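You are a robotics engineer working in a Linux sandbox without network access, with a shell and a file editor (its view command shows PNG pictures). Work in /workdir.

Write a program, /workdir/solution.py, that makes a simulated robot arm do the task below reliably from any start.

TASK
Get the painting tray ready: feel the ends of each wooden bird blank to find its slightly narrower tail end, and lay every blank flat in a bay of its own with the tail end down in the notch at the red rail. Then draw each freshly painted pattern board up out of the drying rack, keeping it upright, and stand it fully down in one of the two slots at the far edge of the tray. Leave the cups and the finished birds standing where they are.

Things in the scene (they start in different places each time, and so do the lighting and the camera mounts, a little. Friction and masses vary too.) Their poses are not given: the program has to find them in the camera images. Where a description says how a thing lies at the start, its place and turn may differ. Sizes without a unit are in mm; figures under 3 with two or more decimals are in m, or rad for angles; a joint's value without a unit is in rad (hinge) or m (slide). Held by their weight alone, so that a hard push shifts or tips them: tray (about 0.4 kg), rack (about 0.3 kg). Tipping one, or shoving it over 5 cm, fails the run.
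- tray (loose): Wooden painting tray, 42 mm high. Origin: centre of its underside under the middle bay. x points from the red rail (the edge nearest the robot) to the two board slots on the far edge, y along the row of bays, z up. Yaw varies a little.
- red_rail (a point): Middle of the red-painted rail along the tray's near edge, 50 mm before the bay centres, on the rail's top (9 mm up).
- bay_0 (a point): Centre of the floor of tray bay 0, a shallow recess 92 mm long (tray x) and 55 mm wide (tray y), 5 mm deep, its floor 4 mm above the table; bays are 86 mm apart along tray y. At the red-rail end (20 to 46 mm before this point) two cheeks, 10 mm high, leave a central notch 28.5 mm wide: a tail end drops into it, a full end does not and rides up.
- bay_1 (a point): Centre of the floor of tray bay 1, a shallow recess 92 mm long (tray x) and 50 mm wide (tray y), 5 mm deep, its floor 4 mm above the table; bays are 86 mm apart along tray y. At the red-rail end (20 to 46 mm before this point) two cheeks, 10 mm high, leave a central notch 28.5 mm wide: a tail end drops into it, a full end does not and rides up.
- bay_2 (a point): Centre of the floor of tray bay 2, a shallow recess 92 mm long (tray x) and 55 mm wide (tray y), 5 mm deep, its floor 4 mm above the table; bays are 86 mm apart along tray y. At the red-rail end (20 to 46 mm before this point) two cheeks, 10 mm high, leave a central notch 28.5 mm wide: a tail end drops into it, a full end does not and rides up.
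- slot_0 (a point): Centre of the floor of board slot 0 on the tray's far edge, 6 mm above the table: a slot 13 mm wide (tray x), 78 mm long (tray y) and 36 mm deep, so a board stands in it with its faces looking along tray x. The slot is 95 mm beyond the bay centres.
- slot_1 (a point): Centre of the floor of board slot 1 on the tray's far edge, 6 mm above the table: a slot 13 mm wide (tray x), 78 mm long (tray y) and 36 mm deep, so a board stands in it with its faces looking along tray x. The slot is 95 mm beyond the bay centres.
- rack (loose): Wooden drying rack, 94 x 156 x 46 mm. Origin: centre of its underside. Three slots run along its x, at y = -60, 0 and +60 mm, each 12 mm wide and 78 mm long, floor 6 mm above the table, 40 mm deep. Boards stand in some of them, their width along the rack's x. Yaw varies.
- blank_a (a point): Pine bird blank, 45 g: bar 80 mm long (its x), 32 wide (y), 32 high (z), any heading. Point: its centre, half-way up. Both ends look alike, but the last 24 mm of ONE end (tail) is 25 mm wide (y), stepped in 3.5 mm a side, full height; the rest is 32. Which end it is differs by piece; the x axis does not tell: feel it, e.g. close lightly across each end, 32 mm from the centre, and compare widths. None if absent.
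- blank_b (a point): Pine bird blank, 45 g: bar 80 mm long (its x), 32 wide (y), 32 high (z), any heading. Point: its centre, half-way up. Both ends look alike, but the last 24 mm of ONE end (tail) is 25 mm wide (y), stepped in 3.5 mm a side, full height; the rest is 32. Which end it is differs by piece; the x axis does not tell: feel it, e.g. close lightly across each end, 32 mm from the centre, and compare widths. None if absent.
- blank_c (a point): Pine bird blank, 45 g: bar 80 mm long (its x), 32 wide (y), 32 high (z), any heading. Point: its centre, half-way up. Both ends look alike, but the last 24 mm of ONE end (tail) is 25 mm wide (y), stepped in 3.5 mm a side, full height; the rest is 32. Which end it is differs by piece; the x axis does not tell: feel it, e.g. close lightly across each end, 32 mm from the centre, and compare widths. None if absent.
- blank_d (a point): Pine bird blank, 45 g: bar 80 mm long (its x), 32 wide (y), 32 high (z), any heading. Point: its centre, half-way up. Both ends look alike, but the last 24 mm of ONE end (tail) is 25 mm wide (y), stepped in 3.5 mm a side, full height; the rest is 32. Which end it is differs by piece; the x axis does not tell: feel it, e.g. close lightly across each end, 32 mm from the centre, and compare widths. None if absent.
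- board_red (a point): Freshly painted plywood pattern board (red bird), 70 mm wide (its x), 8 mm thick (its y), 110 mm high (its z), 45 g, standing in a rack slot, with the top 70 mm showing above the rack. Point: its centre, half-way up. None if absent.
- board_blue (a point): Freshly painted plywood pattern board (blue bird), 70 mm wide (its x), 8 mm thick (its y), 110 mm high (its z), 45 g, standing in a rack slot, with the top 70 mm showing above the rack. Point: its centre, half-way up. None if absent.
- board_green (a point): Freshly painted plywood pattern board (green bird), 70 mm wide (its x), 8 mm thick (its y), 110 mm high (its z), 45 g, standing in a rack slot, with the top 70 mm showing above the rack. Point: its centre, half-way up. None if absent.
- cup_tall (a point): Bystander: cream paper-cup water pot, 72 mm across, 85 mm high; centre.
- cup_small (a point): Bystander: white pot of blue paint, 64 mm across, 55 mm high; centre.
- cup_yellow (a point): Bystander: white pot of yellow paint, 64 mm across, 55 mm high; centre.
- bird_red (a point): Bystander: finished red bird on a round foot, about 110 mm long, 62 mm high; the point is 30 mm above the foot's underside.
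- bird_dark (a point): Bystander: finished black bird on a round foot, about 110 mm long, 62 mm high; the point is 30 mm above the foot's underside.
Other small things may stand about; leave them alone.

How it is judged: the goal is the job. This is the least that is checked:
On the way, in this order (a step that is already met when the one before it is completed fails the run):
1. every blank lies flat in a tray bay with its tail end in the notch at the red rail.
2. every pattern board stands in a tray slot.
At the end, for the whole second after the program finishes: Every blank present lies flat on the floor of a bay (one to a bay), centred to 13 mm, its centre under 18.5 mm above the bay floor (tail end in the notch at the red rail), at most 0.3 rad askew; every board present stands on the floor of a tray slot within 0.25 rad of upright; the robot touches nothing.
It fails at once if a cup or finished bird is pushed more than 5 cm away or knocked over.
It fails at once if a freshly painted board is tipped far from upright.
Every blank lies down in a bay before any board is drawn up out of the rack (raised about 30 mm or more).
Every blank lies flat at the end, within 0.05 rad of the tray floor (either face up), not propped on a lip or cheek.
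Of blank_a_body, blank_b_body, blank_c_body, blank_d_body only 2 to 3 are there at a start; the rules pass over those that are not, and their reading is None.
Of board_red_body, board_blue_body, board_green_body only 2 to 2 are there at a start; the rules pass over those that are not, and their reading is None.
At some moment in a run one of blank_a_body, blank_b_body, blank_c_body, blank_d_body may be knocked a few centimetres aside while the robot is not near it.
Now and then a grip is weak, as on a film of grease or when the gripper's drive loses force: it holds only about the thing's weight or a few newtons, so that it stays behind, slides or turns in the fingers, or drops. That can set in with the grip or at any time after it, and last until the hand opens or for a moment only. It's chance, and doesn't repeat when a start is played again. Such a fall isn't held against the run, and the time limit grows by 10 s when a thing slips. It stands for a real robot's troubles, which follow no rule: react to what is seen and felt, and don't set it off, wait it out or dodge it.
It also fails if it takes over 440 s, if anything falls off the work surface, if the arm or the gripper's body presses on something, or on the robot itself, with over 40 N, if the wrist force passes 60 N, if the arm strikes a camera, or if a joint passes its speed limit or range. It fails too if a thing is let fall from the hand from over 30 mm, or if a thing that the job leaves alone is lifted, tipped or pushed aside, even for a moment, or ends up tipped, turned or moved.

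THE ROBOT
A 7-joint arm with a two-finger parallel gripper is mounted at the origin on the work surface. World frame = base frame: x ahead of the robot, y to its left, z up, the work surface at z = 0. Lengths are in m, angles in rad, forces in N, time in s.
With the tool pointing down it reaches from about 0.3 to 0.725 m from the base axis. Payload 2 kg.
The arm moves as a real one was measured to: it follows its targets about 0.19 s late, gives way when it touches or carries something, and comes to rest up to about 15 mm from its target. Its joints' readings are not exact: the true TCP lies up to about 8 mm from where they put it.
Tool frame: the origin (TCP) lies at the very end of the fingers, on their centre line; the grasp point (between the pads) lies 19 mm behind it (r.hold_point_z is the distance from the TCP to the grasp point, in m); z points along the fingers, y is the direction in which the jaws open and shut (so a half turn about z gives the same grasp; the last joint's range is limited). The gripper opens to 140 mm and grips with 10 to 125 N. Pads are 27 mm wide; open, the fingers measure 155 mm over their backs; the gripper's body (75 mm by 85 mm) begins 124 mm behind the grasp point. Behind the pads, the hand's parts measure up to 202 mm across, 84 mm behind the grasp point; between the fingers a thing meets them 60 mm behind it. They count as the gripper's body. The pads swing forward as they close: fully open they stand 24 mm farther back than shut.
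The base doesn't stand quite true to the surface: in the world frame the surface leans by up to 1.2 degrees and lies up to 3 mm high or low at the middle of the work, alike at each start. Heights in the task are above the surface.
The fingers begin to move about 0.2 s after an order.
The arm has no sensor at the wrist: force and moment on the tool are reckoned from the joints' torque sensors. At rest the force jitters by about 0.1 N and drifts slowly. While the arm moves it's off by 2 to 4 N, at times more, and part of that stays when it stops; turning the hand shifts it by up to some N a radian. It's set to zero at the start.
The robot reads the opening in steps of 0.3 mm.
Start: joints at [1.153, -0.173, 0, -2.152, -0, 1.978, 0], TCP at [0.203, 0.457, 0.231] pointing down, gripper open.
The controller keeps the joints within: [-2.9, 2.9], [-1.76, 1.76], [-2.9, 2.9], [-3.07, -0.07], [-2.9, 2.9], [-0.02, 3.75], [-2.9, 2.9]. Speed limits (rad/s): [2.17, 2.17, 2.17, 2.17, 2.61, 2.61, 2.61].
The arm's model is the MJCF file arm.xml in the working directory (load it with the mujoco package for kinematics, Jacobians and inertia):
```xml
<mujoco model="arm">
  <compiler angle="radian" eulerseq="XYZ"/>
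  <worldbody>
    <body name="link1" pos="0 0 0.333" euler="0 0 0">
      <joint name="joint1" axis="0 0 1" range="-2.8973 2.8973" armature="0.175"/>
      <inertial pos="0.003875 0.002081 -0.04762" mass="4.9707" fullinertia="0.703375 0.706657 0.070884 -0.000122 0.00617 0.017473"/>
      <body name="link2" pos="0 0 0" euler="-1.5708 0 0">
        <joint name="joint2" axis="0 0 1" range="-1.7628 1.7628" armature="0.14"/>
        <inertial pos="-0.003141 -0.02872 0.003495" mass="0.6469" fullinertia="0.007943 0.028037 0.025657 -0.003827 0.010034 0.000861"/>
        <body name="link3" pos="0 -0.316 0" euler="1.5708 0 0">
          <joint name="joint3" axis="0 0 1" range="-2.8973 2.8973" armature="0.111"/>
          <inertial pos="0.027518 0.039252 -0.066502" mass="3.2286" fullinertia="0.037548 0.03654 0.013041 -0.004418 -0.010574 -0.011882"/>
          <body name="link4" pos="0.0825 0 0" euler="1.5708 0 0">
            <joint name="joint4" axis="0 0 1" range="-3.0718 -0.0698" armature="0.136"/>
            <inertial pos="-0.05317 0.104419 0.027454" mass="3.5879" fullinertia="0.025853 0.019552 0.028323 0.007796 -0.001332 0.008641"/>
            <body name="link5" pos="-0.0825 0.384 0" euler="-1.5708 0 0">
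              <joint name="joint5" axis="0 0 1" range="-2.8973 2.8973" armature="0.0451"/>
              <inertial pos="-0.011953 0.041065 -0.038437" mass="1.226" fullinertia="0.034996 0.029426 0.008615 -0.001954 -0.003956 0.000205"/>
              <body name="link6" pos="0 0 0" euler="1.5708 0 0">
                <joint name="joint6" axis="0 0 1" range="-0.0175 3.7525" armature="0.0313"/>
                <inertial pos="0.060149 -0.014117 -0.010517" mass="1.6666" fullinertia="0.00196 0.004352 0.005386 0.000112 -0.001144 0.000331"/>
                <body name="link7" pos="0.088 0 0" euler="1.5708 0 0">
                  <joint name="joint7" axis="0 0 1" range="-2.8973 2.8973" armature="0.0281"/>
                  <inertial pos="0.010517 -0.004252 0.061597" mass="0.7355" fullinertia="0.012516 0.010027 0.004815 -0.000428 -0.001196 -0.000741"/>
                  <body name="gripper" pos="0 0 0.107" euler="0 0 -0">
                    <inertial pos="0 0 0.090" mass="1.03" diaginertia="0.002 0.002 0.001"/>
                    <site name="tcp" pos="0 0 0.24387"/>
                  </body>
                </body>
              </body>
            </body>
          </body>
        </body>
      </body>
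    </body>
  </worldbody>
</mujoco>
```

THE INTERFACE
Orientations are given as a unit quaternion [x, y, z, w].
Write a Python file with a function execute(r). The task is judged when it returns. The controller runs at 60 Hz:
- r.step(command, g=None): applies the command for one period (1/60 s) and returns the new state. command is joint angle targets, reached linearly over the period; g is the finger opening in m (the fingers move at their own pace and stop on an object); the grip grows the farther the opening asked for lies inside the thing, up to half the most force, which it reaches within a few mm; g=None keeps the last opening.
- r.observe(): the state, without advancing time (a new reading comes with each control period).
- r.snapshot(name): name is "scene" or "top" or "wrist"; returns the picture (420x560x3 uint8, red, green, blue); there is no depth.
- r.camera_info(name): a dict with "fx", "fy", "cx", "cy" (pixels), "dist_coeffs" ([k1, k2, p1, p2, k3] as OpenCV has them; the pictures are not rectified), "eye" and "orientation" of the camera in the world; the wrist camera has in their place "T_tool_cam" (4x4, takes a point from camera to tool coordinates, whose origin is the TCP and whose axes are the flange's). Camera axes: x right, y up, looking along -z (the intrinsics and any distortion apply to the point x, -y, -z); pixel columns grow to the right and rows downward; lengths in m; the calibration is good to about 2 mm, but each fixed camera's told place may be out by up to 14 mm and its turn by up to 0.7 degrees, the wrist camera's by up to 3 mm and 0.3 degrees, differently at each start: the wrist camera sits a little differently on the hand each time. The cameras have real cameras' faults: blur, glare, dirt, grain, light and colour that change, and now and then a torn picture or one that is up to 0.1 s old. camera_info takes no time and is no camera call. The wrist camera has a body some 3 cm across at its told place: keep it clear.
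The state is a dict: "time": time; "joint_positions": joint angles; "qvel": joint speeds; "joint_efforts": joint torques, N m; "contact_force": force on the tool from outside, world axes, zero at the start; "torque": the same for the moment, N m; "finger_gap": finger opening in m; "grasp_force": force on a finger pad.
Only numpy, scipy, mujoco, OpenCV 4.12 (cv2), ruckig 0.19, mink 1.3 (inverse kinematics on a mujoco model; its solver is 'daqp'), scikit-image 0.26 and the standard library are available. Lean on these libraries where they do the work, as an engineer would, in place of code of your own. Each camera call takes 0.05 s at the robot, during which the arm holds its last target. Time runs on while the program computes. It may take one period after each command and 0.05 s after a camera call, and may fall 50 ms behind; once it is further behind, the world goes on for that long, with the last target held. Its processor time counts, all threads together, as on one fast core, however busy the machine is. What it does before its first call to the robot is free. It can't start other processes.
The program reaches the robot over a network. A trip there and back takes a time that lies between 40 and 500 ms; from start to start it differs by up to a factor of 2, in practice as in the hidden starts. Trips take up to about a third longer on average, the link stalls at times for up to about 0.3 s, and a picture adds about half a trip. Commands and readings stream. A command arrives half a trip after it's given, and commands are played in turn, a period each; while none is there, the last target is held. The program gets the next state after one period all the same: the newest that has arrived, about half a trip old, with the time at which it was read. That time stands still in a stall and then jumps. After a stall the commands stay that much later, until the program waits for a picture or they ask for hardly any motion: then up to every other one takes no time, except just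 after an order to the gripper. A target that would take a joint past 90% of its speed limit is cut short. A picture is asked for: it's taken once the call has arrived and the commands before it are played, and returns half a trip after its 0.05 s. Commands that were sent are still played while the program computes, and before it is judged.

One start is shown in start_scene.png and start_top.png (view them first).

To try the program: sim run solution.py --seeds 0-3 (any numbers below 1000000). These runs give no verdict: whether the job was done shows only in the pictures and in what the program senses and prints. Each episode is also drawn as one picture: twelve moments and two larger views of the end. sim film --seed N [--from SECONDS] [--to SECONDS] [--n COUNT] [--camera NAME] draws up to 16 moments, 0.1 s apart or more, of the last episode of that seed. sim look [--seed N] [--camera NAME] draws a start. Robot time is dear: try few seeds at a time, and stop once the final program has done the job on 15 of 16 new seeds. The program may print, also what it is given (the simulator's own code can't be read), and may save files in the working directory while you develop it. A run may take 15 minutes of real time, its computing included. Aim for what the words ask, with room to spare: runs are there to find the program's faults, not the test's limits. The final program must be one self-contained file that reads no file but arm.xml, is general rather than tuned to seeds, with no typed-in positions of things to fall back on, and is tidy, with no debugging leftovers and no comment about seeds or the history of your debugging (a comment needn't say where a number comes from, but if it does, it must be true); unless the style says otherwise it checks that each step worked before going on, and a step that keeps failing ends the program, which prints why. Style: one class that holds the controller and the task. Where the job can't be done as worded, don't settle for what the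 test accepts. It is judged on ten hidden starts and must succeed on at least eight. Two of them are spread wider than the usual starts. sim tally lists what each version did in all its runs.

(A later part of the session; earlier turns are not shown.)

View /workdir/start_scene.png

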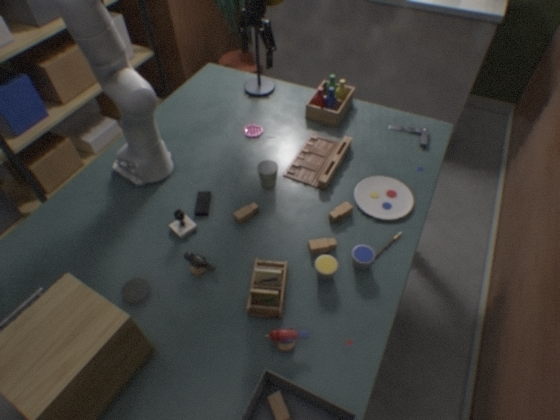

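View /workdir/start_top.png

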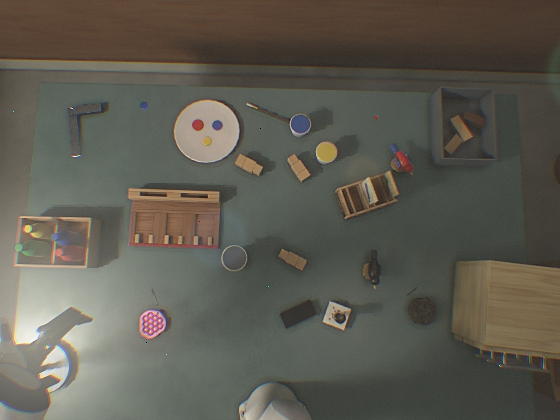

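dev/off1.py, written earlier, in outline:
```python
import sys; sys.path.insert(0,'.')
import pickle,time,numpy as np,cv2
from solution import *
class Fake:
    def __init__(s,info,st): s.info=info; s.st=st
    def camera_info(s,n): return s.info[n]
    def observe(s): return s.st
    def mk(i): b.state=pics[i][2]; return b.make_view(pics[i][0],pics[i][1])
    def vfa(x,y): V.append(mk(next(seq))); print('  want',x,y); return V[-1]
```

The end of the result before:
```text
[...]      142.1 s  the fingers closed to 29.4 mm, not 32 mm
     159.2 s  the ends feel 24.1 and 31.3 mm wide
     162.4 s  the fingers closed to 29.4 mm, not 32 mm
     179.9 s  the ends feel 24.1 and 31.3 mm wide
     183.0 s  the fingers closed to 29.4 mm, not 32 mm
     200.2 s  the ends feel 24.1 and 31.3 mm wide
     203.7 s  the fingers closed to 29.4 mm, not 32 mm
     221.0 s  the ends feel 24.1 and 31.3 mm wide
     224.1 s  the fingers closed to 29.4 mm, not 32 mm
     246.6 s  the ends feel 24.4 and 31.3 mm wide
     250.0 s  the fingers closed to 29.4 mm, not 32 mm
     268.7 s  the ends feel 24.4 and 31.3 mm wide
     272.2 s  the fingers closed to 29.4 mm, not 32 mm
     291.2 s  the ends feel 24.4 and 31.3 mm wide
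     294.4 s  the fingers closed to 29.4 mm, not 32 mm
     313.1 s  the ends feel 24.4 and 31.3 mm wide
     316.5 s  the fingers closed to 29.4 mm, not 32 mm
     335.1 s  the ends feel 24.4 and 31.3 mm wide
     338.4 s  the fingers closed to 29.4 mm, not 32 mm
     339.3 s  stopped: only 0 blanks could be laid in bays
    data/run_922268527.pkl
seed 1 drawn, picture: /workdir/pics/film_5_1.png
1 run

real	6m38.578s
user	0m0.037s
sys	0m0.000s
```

```bash
cd /workdir; cat > dev/lg.py <<'E'
import sys,pickle,numpy as np
sys.path.insert(0,'dev')
from off1 import *
D=pickle.load(open(sys.argv[1],'rb')); L=D['log']; b=TrayRobot(Fake(D['info'],D['pics'][0]['state']))
t0,t1=float(sys.argv[2]),float(sys.argv[3]); st=int(sys.argv[4]) if len(sys.argv)>4 else 10
np.set_printoptions(precision=1,suppress=True,linewidth=200)
for l in L[(L[:,0]>t0)&(L[:,0]<t1)][::st]:
    A,B=b.tool_pose(l[1:8]),b.tool_pose(l[8:15])
    print('%.2f'%l[0],A[:3,3]*1000,(B-A)[:3,3]*1000,l[15:18],'gap %.1f F %.1f cmd %.1f'%(l[18]*1000,l[19],l[20]*1000))
E
cat > dev/fits.py <<'E'
import sys,pickle,numpy as np
sys.path.insert(0,'dev')
from off1 import *
D=pickle.load(open(sys.argv[1],'rb'))
np.set_printoptions(precision=1,suppress=True,linewidth=200)
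t0,t1=(float(sys.argv[2]),float(sys.argv[3])) if len(sys.argv)>2 else (0,999)
rows=[(e[0],str(e[1:])) for e in D['ev']]
for n,nm,g,T,s,who in D['fits']:
    if 'blanks_in' in who or '<genexpr>' in who and s<.6: continue
    d=offset(g,T); rows.append((D['pics'][n]['state']['time'],'#%d %s %s %.2f %s d=%s %s'%(n,nm,'/'.join(who),s,show(T),d[:3]*1000,np.degrees(d[3:]))))
for t,r in sorted(rows,key=lambda r:r[0]):
    if t0<=t<=t1: print('%.1f'%t,r)
E
python dev/lg.py data/run_922268527.pkl 12 38 12; python dev/fits.py data/run_922268527.pkl 0 125
```

```text
12.01 [ 586.7 -236.5  250. ] [ 0.7 -1.5 -0.5] [-6.  -0.4 -0.8] gap 139.9 F 0.0 cmd 139.9
15.08 [ 586.6 -236.5  250. ] [ 0.6 -1.5 -0.5] [-6.  -0.4 -0.7] gap 139.9 F 0.0 cmd 80.0
15.30 [ 584.1 -235.9  248.3] [ 3.2 -2.1  1.1] [-6.1 -0.3 -0.8] gap 139.9 F 0.0 cmd 80.0
15.50 [ 574.2 -233.7  242. ] [13.1 -4.3  7.4] [-5.9 -0.4 -0.8] gap 139.9 F 0.0 cmd 80.0
15.69 [ 556.7 -229.9  230.8] [29.1 -7.9 17.8] [-5.7 -0.4 -0.7] gap 117.7 F 0.0 cmd 80.0
15.88 [ 536.4 -225.4  217.8] [ 41.8 -10.6  25.8] [-7.4  0.4 -0.2] gap 80.0 F 0.0 cmd 80.0
16.07 [ 515.9 -220.9  204.7] [ 50.8 -12.6  31.8] [-7.8  0.5  0.9] gap 80.0 F 0.0 cmd 80.0
16.29 [ 495.4 -216.4  191.6] [ 50.5 -12.9  30.9] [-8.3  3.   0.4] gap 80.0 F 0.0 cmd 80.0
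16.50 [ 475.  -211.9  178.5] [ 49.6 -12.8  30.1] [-8.8  4.3 -0. ] gap 80.0 F 0.0 cmd 80.0
16.68 [ 454.7 -207.5  165.5] [ 51.6 -13.4  31.6] [-10.1   5.6   1.2] gap 80.0 F 0.0 cmd 80.0
16.90 [ 438.5 -203.9  155.1] [ 44.2 -11.9  27.3] [-8.2  7.6 -0.1] gap 80.0 F 0.0 cmd 80.0
17.09 [ 430.2 -202.1  149.8] [32.6 -9.3 19.9] [-7.7  8.8  0.1] gap 80.0 F 0.0 cmd 80.0
17.29 [ 428.6 -201.8  148.7] [15.4 -5.5  9. ] [-7.1  9.7  0.6] gap 80.0 F 0.0 cmd 80.0
17.48 [ 428.6 -201.8  148.7] [ 4.1 -2.8  2.1] [-5.7 10.9  0.4] gap 80.0 F 0.0 cmd 80.0
17.70 [ 428.6 -201.8  148.7] [-0.9 -1.4 -0.5] [-5.6 11.3 -0.2] gap 80.0 F 0.0 cmd 80.0
17.88 [ 428.6 -201.8  148.7] [-1.3 -1.2 -0.5] [-5.4 11.4  0.2] gap 80.0 F 0.0 cmd 80.0
18.09 [ 428.6 -201.8  148.7] [-1.4 -1.2 -0.4] [-5.4 11.4  0.2] gap 80.0 F 0.0 cmd 80.0
19.05 [ 429.9 -199.2  148.7] [-2.8 -3.7 -0.4] [-5.4 11.6  0.2] gap 80.0 F 0.0 cmd 45.0
19.27 [ 437.3 -185.3  148.5] [-10.2 -17.6  -0.2] [-5.5 11.3  0.2] gap 80.0 F 0.0 cmd 45.0
19.45 [ 443.7 -173.4  148.3] [-16.1 -28.7   0. ] [-5.9 10.2  0.1] gap 76.1 F 0.0 cmd 45.0
19.66 [ 444.4 -172.2  148.2] [-10.2 -18.1  -0.2] [-7.  10.6  0.3] gap 45.0 F 0.0 cmd 45.0
19.85 [ 444.5 -172.   141. ] [-3.2 -5.   6.8] [-6.5 10.  -0.6] gap 45.0 F 0.0 cmd 45.0
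20.05 [ 445.  -171.4  112.5] [-2.  -2.2 35.2] [-6.8  9.3 -0.5] gap 45.0 F 0.0 cmd 45.0
20.24 [ 445.6 -170.7   77. ] [-2.7 -2.4 67.7] [-7.   9.5  0.7] gap 45.0 F 0.0 cmd 45.0
20.46 [ 446.  -170.2   56.3] [-2.2 -2.5 63.1] [-5.4 10.2  0.1] gap 45.0 F 0.0 cmd 45.0
20.67 [ 446.  -170.2   53.8] [-1.4 -1.9 28.6] [-5.2  9.3  1. ] gap 45.0 F 0.0 cmd 45.0
20.85 [ 446.  -170.2   53.8] [-1.1 -1.3  5.7] [-6.4  9.7 -0.4] gap 45.0 F 0.0 cmd 45.0
21.06 [ 446.  -170.2   53.8] [-1.2 -1.  -0.2] [-6.  10.   0.7] gap 45.0 F 0.0 cmd 45.0
21.26 [ 446.  -170.2   53.8] [-1.3 -1.  -0.7] [-5.8 10.   0.6] gap 45.0 F 0.0 cmd 45.0
21.46 [ 446.  -170.2   53.8] [-1.4 -1.  -0.9] [-5.9 10.1  0.7] gap 45.0 F 0.0 cmd 45.0
21.65 [ 446.  -170.2   53.8] [-1.3 -1.  -0.9] [-5.9 10.1  0.7] gap 45.0 F 0.0 cmd 45.0
21.86 [ 446.  -170.2   53.8] [-1.3 -1.  -0.9] [-5.9 10.2  0.8] gap 45.0 F 0.0 cmd 45.0
22.06 [ 446.  -170.2   53.8] [-0.3 -0.5 -0.7] [-6.1  9.9  0.1] gap 45.0 F 0.0 cmd 45.0
22.26 [ 446.  -170.2   53.8] [ 0.1 -0.2 -0.5] [-6.   9.9  0.1] gap 45.0 F 0.0 cmd 45.0
22.47 [ 446.  -170.2   53.8] [ 0.1 -0.3 -0.4] [-6.2  9.9  0.3] gap 45.0 F 0.0 cmd 45.0
22.66 [ 446.  -170.2   53. ] [ 0.1 -0.3  0.3] [-6.1  9.9  0.2] gap 45.0 F 0.0 cmd 45.0
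22.84 [ 446.  -170.2   45.8] [ 0.1 -0.3  7.5] [-6.   9.9  0.3] gap 45.0 F 0.0 cmd 45.0
23.07 [ 446.  -170.2   31.3] [ 0.  -0.3 21.9] [-6.1 10.2  0.7] gap 45.0 F 0.0 cmd 45.0
23.27 [ 446.  -170.2   16.8] [ 0.2 -0.5 30. ] [-5.2 10.3  0.9] gap 45.0 F 0.0 cmd 45.0
23.47 [ 446.  -170.2    9.6] [ 0.  -0.5 22.8] [-5.3 10.9  0.9] gap 45.0 F 0.0 cmd 45.0
23.65 [ 446.  -170.2    8.8] [ 0.1 -0.5 10.4] [-5.5 11.3  0.6] gap 45.0 F 0.0 cmd 45.0
23.86 [ 446.  -170.2    8.8] [ 0.1 -0.4  1.4] [-5.1 10.7  0.3] gap 45.0 F 0.0 cmd 45.0
24.06 [ 446.  -170.2    8.8] [ 0.1 -0.4 -0.5] [-5.2 10.9  0.1] gap 45.0 F 0.0 cmd 45.0
24.27 [ 446.  -170.2    8.8] [-0.  -0.3 -0.8] [-5.4 10.8  0.4] gap 45.0 F 0.0 cmd 45.0
24.47 [ 446.  -170.2    8.8] [-0.  -0.3 -0.8] [-5.4 10.9  0.5] gap 45.0 F 0.0 cmd 45.0
24.67 [ 446.  -170.2    8.8] [-0.  -0.3 -0.8] [-5.3 10.9  0.5] gap 45.0 F 0.0 cmd 45.0
24.86 [ 446.  -170.2    8.8] [-0.  -0.3 -0.8] [-5.3 10.8  0.5] gap 45.0 F 0.0 cmd 45.0
25.06 [ 446.  -170.2    8.8] [-0.  -0.3 -0.8] [-5.4 11.   0.3] gap 45.0 F 0.0 cmd 45.0
25.23 [ 446.  -170.2    8.8] [-0.  -0.3 -0.8] [-5.3 10.9  0.4] gap 45.0 F 0.0 cmd 45.0
25.45 [ 446.  -170.2    8.8] [ 0.  -0.2 -0.8] [-5.2 10.8  0.4] gap 45.0 F 0.0 cmd 45.0
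25.64 [ 446.  -170.2    8.8] [ 0.2 -0.1 -0.6] [-5.2 10.8  0.2] gap 45.0 F 0.0 cmd 45.0
25.86 [ 446.  -170.2    8.8] [ 0.3 -0.1 -0.4] [-5.2 11.   0.1] gap 45.0 F 0.0 cmd 45.0
26.06 [ 446.  -170.2    8.8] [ 0.3 -0.2 -0.3] [-5.  11.   0.1] gap 45.0 F 0.0 cmd 30.5
26.25 [ 446.  -170.2    8.8] [ 0.3 -0.2 -0.3] [-5.2 11.   0.1] gap 45.0 F 0.0 cmd 30.5
26.46 [ 446.  -170.2    8.8] [ 0.3 -0.2 -0.4] [-5.1 10.9  0.1] gap 39.0 F 0.0 cmd 30.5
26.66 [ 446.  -170.2    8.8] [ 0.4 -0.2 -0.3] [-5.1 10.9  0.1] gap 30.5 F 0.0 cmd 30.5
26.82 [ 446.  -170.2    8.8] [ 0.4 -0.2 -0.3] [-5.2 10.9  0.1] gap 30.5 F 0.0 cmd 23.5
27.05 [ 446.  -170.2    8.8] [ 0.4 -0.2 -0.3] [-5.2 11.   0.2] gap 30.5 F 0.0 cmd 23.5
27.27 [ 446.  -170.2    8.8] [ 0.4 -0.2 -0.3] [-5.2 11.   0. ] gap 30.5 F 0.0 cmd 23.5
27.46 [ 446.  -170.2    8.8] [ 0.6 -0.3 -0.1] [-5.6 11.1 -0.9] gap 24.1 F 18.8 cmd 23.5
27.66 [ 446.  -170.2    8.8] [ 0.6 -0.3 -0.1] [-5.4 10.8 -0.6] gap 24.1 F 18.8 cmd 23.5
27.87 [ 446.  -170.2    8.8] [ 0.6 -0.2 -0.1] [-5.3 11.  -0.4] gap 24.1 F 18.8 cmd 45.0
28.06 [ 446.  -170.2    8.8] [ 0.6 -0.3 -0.1] [-5.2 11.1 -0.5] gap 24.1 F 18.8 cmd 45.0
28.27 [ 446.  -170.2    8.8] [ 0.6 -0.3 -0.1] [-5.1 11.  -0.3] gap 25.2 F 5.5 cmd 45.0
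28.45 [ 446.  -170.2    8.8] [ 0.6 -0.2 -0.1] [-5.  10.9 -0. ] gap 45.0 F 0.0 cmd 45.0
28.67 [ 446.  -170.2    8.8] [ 0.6 -0.2 -0.1] [-5.1 10.8 -0.3] gap 45.0 F 0.0 cmd 45.0
28.87 [ 444.8 -171.9    8.7] [ 1.8  1.5 -0.1] [-5.  10.8 -0.3] gap 45.0 F 0.0 cmd 45.0
29.05 [ 439.1 -180.3    8.7] [ 7.5  9.9 -0. ] [-5.  11.  -0.4] gap 45.0 F 0.0 cmd 45.0
29.27 [ 430.4 -193.2    8.6] [15.8 21.9  0. ] [-4.7 11.5 -0.3] gap 45.0 F 0.0 cmd 45.0
29.46 [ 421.4 -206.4    8.5] [19.4 28.  -0.3] [-4.9 11.4 -0. ] gap 45.0 F 0.0 cmd 45.0
29.65 [ 413.  -218.8    8.4] [19.9 28.7 -0.3] [-5.2 11.1  0.5] gap 45.0 F 0.0 cmd 45.0
29.86 [ 408.4 -225.5    8.3] [16.2 23.4 -0.2] [-5.1 11.  -0. ] gap 45.0 F 0.0 cmd 45.0
30.07 [ 407.8 -226.4    8.3] [ 8.1 11.3 -0.3] [-6.6 10.9  0.6] gap 45.0 F 0.0 cmd 45.0
30.27 [ 407.8 -226.4    8.3] [ 1.9  2.2 -0.4] [-5.8 11.9 -0.2] gap 45.0 F 0.0 cmd 45.0
30.47 [ 407.8 -226.4    8.3] [ 0.3 -0.1 -0.3] [-5.5 12.6 -0.2] gap 45.0 F 0.0 cmd 45.0
30.67 [ 407.8 -226.4    8.3] [ 0.2 -0.3 -0.3] [-5.4 12.7 -0.3] gap 45.0 F 0.0 cmd 30.5
30.85 [ 407.8 -226.4    8.3] [ 0.2 -0.3 -0.3] [-5.5 12.7 -0.2] gap 45.0 F 0.0 cmd 30.5
31.04 [ 407.8 -226.4    8.3] [ 0.2 -0.2 -0.3] [-5.6 12.7 -0.2] gap 45.0 F 0.0 cmd 30.5
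31.26 [ 407.8 -226.4    8.3] [ 0.2 -0.2 -0.3] [-5.8 12.8 -0.2] gap 33.1 F 0.1 cmd 30.5
31.47 [ 407.8 -226.4    8.3] [ 0.4 -0.4 -0. ] [-5.6 12.1 -0.4] gap 31.3 F 18.4 cmd 30.5
31.67 [ 407.8 -226.4    8.3] [ 0.4 -0.4 -0. ] [-5.8 12.  -0.5] gap 31.3 F 18.4 cmd 45.0
31.86 [ 407.8 -226.4    8.3] [ 0.4 -0.4 -0. ] [-6.3 12.1 -0.7] gap 31.3 F 18.4 cmd 45.0
32.07 [ 407.8 -226.4    8.3] [ 0.4 -0.4 -0. ] [-6.  12.2 -0.6] gap 31.3 F 18.4 cmd 45.0
32.25 [ 407.8 -226.4    8.3] [ 0.4 -0.4 -0. ] [-6.1 12.1 -0.2] gap 44.8 F 0.0 cmd 45.0
32.47 [ 407.8 -226.4    8.3] [ 0.4 -0.4 -0. ] [-6.1 12.2 -0.1] gap 45.0 F 0.0 cmd 45.0
32.67 [ 408.3 -225.8    8.3] [-0.1 -1.  -0. ] [-6.2 12.1 -0.1] gap 45.0 F 0.0 cmd 45.0
32.87 [ 412.2 -220.     8.4] [-4.  -6.8 -0.1] [-6.1 12.2 -0.2] gap 45.0 F 0.0 cmd 45.0
33.07 [ 419.3 -209.5    8.4] [-11.  -17.1  -0.2] [-6.4 11.9  0. ] gap 45.0 F 0.0 cmd 45.0
33.26 [ 425.2 -200.8    8.5] [-14.1 -21.6  -0.2] [-7.  11.1  0.4] gap 45.0 F 0.0 cmd 45.0
33.46 [ 426.9 -198.3    8.5] [ -8.6 -14.2  -0.5] [-7.  10.4 -0.2] gap 45.0 F 0.0 cmd 45.0
33.67 [ 426.9 -198.3    8.5] [-1.8 -4.5 -0.6] [-7.1 10.5 -0.5] gap 45.0 F 0.0 cmd 45.0
33.87 [ 426.9 -198.3    8.5] [ 0.6 -0.8 -0.6] [-6.9 10.6 -0.5] gap 45.0 F 0.0 cmd 45.0
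34.07 [ 426.9 -198.3    8.5] [ 0.8 -0.4 -0.6] [-6.8 10.2 -0.3] gap 45.0 F 0.0 cmd 45.0
34.25 [ 426.9 -198.3    8.5] [ 0.8 -0.4 -0.6] [-6.9 10.3 -0.4] gap 45.0 F 0.0 cmd 45.0
34.46 [ 426.9 -198.3    8.5] [ 0.8 -0.4 -0.6] [-6.9 10.2 -0.3] gap 45.0 F 0.0 cmd 45.0
34.67 [ 426.9 -198.3    8.5] [ 0.8 -0.4 -0.6] [-7.  10.3 -0.3] gap 45.0 F 0.0 cmd 45.0
34.87 [ 426.9 -198.3    8.5] [ 0.5 -0.3 -0.6] [-6.6 10.4 -0.5] gap 45.0 F 0.0 cmd 45.0
35.06 [ 426.9 -198.3    8.5] [ 0.3 -0.2 -0.4] [-6.6 10.3 -0.3] gap 45.0 F 0.0 cmd 45.0
35.25 [ 426.9 -198.3    8.5] [ 0.2 -0.1 -0.3] [-6.7 10.4 -0.1] gap 45.0 F 0.0 cmd 45.0
36.03 [ 426.9 -198.3    8.5] [ 0.2 -0.1 -0.3] [-6.6 10.3 -0.1] gap 45.0 F 0.0 cmd 26.0
36.20 [ 426.9 -198.3    8.5] [ 0.2 -0.1 -0.3] [-6.7 10.3 -0.2] gap 45.0 F 0.0 cmd 26.0
36.41 [ 426.9 -198.3    8.5] [ 0.2 -0.1 -0.3] [-6.7 10.5 -0.2] gap 44.0 F 0.0 cmd 26.0
36.63 [ 426.9 -198.3    8.5] [ 1.5 -0.8  1.4] [-6.3 10.5 -1.7] gap 29.4 F 61.8 cmd 26.0
36.83 [ 426.9 -198.3    8.5] [ 1.5 -0.8  1.4] [-6.3 10.5 -1.7] gap 29.4 F 61.8 cmd 45.0
37.02 [ 426.9 -198.3    8.5] [ 1.5 -0.8  1.4] [-6.2 10.2 -1.6] gap 29.4 F 61.8 cmd 45.0
37.21 [ 426.9 -198.3    8.5] [ 1.5 -0.8  1.4] [-6.2 10.3 -1.7] gap 29.4 F 61.8 cmd 45.0
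37.42 [ 426.9 -198.3    8.5] [ 1.5 -0.8  1.4] [-6.2 10.5 -1.2] gap 45.0 F 0.0 cmd 45.0
37.62 [ 426.9 -198.3    8.5] [ 1.5 -0.8  1.4] [-6.1 10.3 -1.2] gap 45.0 F 0.0 cmd 45.0
0.4 #0 TRAY run/survey/align_top_camera 0.95 [443.3 246.9   6.5   7.7  -0.1   0.5] d=[0.2 1.2 0. ] [ 0.  -0.  -0.5]
0.4 #0 RACK run/survey/align_top_camera 0.85 [ 536.3 -236.4    0.3   23.1   -0.2    0.1] d=[ 0.1  0.8 -0. ] [ 0.   0.  -0.3]
0.4 #0 BLANK locate_blank/<genexpr>/locate 1.00 [428.9  25.7   4.5  25.2   0.1   0.6] d=[1.4 0.8 0.4] [-0.  -0.  -0.5]
0.4 #0 BLANK locate_blank/<genexpr>/locate 0.84 [ 428.2   25.4    4.8 -160.4    0.1    0.6] d=[-2.6 -0.8  0.8] [ 0.  -0.  -3.2]
0.4 #0 BLANK locate_blank/<genexpr>/locate 0.71 [ 429.2 -197.9    2.5   49.7    0.1    0.5] d=[-1.6 -0.7  0.7] [-0.1  0.  -4.5]
0.4 #0 BLANK locate_blank/<genexpr>/locate 0.79 [ 428.1 -198.4    1.8 -124.8    0.     0.5] d=[0.7 0.2 0. ] [ 0.1 -0.   0.9]
0.4 #0 BLANK locate_blank/<genexpr>/locate 0.65 [ 690.4 -104.2    2.3   79.6    0.1    0.6] d=[0.9 1.8 0.1] [-0.   0.   3.9]
0.4 #0 BLANK locate_blank/<genexpr>/locate 0.80 [ 689.  -103.8    3.4 -104.3    0.1    0.6] d=[-0.9 -3.3  1.1] [-0. -0. -0.]
3.8 #1 TRAY find_fixture/<genexpr>/locate 0.98 [462.4 226.8   7.4   8.1  -0.2   0.1] d=[-2.1 -0.4  7.4] [ 0.1 -0.2 -0.1]
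3.8 #1 hand run/survey/align_wrist_camera 0.82 [500.7 243.6 250.7  -0.   -0.  180. ] d=[ 0.7  3.4 -1. ] [ 0. -0.  0.]
3.8 #1 TRAY run/survey/locate 0.98 [461.8 230.2   6.3   8.2  -0.3   0.2] d=[-0.1 -0.6 -1.1] [ 0.1 -0.2  0. ]
3.8 #1 TRAY run/survey/locate 0.99 [461.7 230.2   6.4   8.2  -0.1   0.5] d=[-0.2 -0.6 -1. ] [-0.1 -0.2  0.1]
3.8 #1 BLANK locate_blank/<genexpr>/locate 0.88 [432.9  25.7  -0.7  25.7   0.    0.5] d=[-0.2 -1.1 -4.8] [-0.1 -0.   1.5]
3.8 #1 BLANK locate_blank/<genexpr>/locate 0.64 [ 433.5   26.3    0.5 -148.9    0.1    0.5] d=[-0.3  0.6 -3.5] [ 0.1 -0.   3.9]
7.1 #2 hand run/survey/align_wrist_camera 0.73 [ 451.1   41.5  251.3    0.    -0.  -179.9] d=[ 0.6  3.2 -1.4] [ 0. -0.  0.]
7.1 #2 BLANK locate_blank/<genexpr>/locate 0.77 [430.   25.1   1.   26.1   0.1   0.6] d=[ 1.4  0.5 -3. ] [ 0.  -0.   0.4]
7.1 #2 BLANK locate_blank/<genexpr>/locate 0.62 [ 433.  -197.8   -0.2   51.2    0.1    0.6] d=[ 0.4 -0.5 -2. ] [-0.   0.  -0.2]
7.1 #2 BLANK locate_blank/<genexpr>/locate 0.93 [ 433.6 -197.9   -1.  -124.3    0.     0.5] d=[ 1.5  1.  -2.8] [ 0.2 -0.   1.4]
10.1 #3 hand run/survey/align_wrist_camera 0.73 [670.8  -9.5 251.    0.    0.  179.9] d=[ 0.7  3.5 -1.1] [ 0. -0.  0.]
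10.1 #3 BLANK locate_blank/<genexpr>/locate 0.65 [ 690.6 -102.7    1.3   70.6    0.1    0.5] d=[ 0.3 -1.7 -1. ] [-0.   0.  -3.6]
10.1 #3 BLANK locate_blank/<genexpr>/locate 0.94 [ 690.4 -102.9    1.  -103.1   -0.     0.5] d=[ 0.1 -0.5 -1.2] [ 0.2 -0.  -0.2]
12.7 ('found the tray, the rack with boards in slots [0, 1], and 3 blanks',)
12.7 #4 hand find_fixture/<genexpr>/locate 0.93 [ 552.  -264.9    1.7   23.4   -0.2   -0.2] d=[ 0.4 -0.2  1.7] [-0.2 -0.1 -0.7]
12.7 #4 hand find_fixture/<genexpr>/locate 0.79 [ 552.1 -264.9    1.    23.4   -0.1   -0. ] d=[ 0.4 -0.2  1. ] [-0.1 -0.1 -0.7]
12.7 #4 hand find_fixture/<genexpr>/locate 0.76 [ 552.1 -264.9    1.4   23.5   -0.1   -0.2] d=[ 0.4 -0.3  1.4] [-0.2 -0.1 -0.7]
12.7 #4 hand run/survey/align_wrist_camera 0.81 [ 587.8 -241.4  251.2    0.    -0.   179.9] d=[ 0.6  3.4 -1.7] [-0. -0. -0.]
12.7 #4 hand run/survey/locate 0.93 [ 551.5 -261.5    0.7   23.4   -0.3   -0.2] d=[ 0.8 -0.7 -1. ] [-0.1 -0.1  0. ]
12.7 #4 hand run/survey/locate 0.93 [ 551.4 -261.2    0.3   23.5   -0.2    0.1] d=[ 0.9 -0.4 -1.4] [-0.6 -0.1  0. ]
12.7 #4 BLANK locate_blank/<genexpr>/locate 0.63 [ 428.  -200.3   -1.7   62.1    0.1    0.6] d=[ 0.1 -0.8 -3.5] [-0.  -0.   2.1]
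12.7 #4 BLANK locate_blank/<genexpr>/locate 1.00 [ 428.3 -200.2   -1.2 -123.9    0.     0.6] d=[-0.2 -1.  -3. ] [ 0.1  0.  -1.1]
12.7 #4 BLANK locate_blank/<genexpr>/locate 0.94 [425.2  21.5  -1.8  26.7   0.1   0.6] d=[ 0.3  4.1 -5.9] [ 0.  -0.  -0.4]
12.7 #4 BLANK locate_blank/<genexpr>/locate 0.63 [ 426.7   18.7    2.5 -157.     0.1    0.6] d=[-0.2 -1.  -1.5] [ 0.   0.  -1.3]
12.7 #4 BLANK locate_blank/<genexpr>/locate 0.87 [ 686.5 -101.9   -0.  -101.9    0.     0.6] d=[-1.4  0.7 -2.3] [ 0.1  0.  -0.5]
18.7 #5 BLANK locate_blank/<genexpr>/locate 0.99 [ 427.1 -198.1   -2.  -124.2    0.     0.5] d=[-1.  -0.2 -0.7] [ 0.  -0.  -0.3]
32.5 ('the ends feel 24.1 and 31.3 mm wide',)
35.8 #6 BLANK lay_blanks/lay_blank/locate 1.00 [ 428.5 -196.1   -2.  -123.7   -0.     0.4] d=[-0.4  0.  -0. ] [ 0.1 -0.1  0.5]
36.8 ('the fingers closed to 29.4 mm, not 32 mm',)
40.8 #7 BLANK locate_blank/<genexpr>/locate 0.95 [ 429.  -199.    -2.5 -121.8   -0.     0.5] d=[-0.3  0.1 -0.5] [ 0.1  0.  -0.5]
52.8 ('the ends feel 24.1 and 31.3 mm wide',)
56.1 #8 BLANK lay_blanks/lay_blank/locate 0.98 [ 430.3 -196.9   -2.5 -121.4   -0.1    0.4] d=[-0.5  0.  -0. ] [ 0.1 -0.1  0.4]
57.1 ('the fingers closed to 29.4 mm, not 32 mm',)
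61.2 #9 BLANK locate_blank/<genexpr>/locate 0.95 [ 430.6 -199.6   -2.8 -119.6   -0.1    0.5] d=[-0.2 -0.3 -0.3] [ 0.1  0.  -0.7]
73.1 ('the ends feel 24.1 and 31.3 mm wide',)
76.6 #10 BLANK lay_blanks/lay_blank/locate 0.98 [ 432.  -197.4   -2.6 -119.1   -0.1    0.4] d=[-0.6  0.1  0.2] [ 0.1 -0.1  0.5]
77.5 ('the fingers closed to 29.4 mm, not 32 mm',)
81.6 #11 BLANK locate_blank/<genexpr>/locate 0.91 [ 432.3 -200.1   -3.  -117.7   -0.1    0.4] d=[-0.3 -0.3 -0.2] [ 0.1  0.  -1. ]
95.1 ('the ends feel 24.6 and 31.5 mm wide',)
98.7 #12 BLANK lay_blanks/lay_blank/locate 0.95 [ 434.1 -198.1   -2.4 -117.9   -0.2    0.3] d=[-0.7  0.6  0.5] [ 0.1 -0.1  1.5]
99.7 ('the fingers closed to 29.4 mm, not 32 mm',)
103.8 #13 BLANK locate_blank/<genexpr>/locate 0.90 [ 433.9 -200.6   -2.8 -118.2   -0.2    0.4] d=[-0.3 -0.3  0.2] [ 0.1  0.  -0.5]
117.0 ('the ends feel 24.1 and 31.3 mm wide',)
120.6 #14 BLANK lay_blanks/lay_blank/locate 0.99 [ 435.2 -198.3   -2.7 -117.7   -0.3    0.3] d=[-0.6  0.1  0.1] [ 0.1 -0.1  0.5]
121.5 ('the fingers closed to 29.4 mm, not 32 mm',)
```

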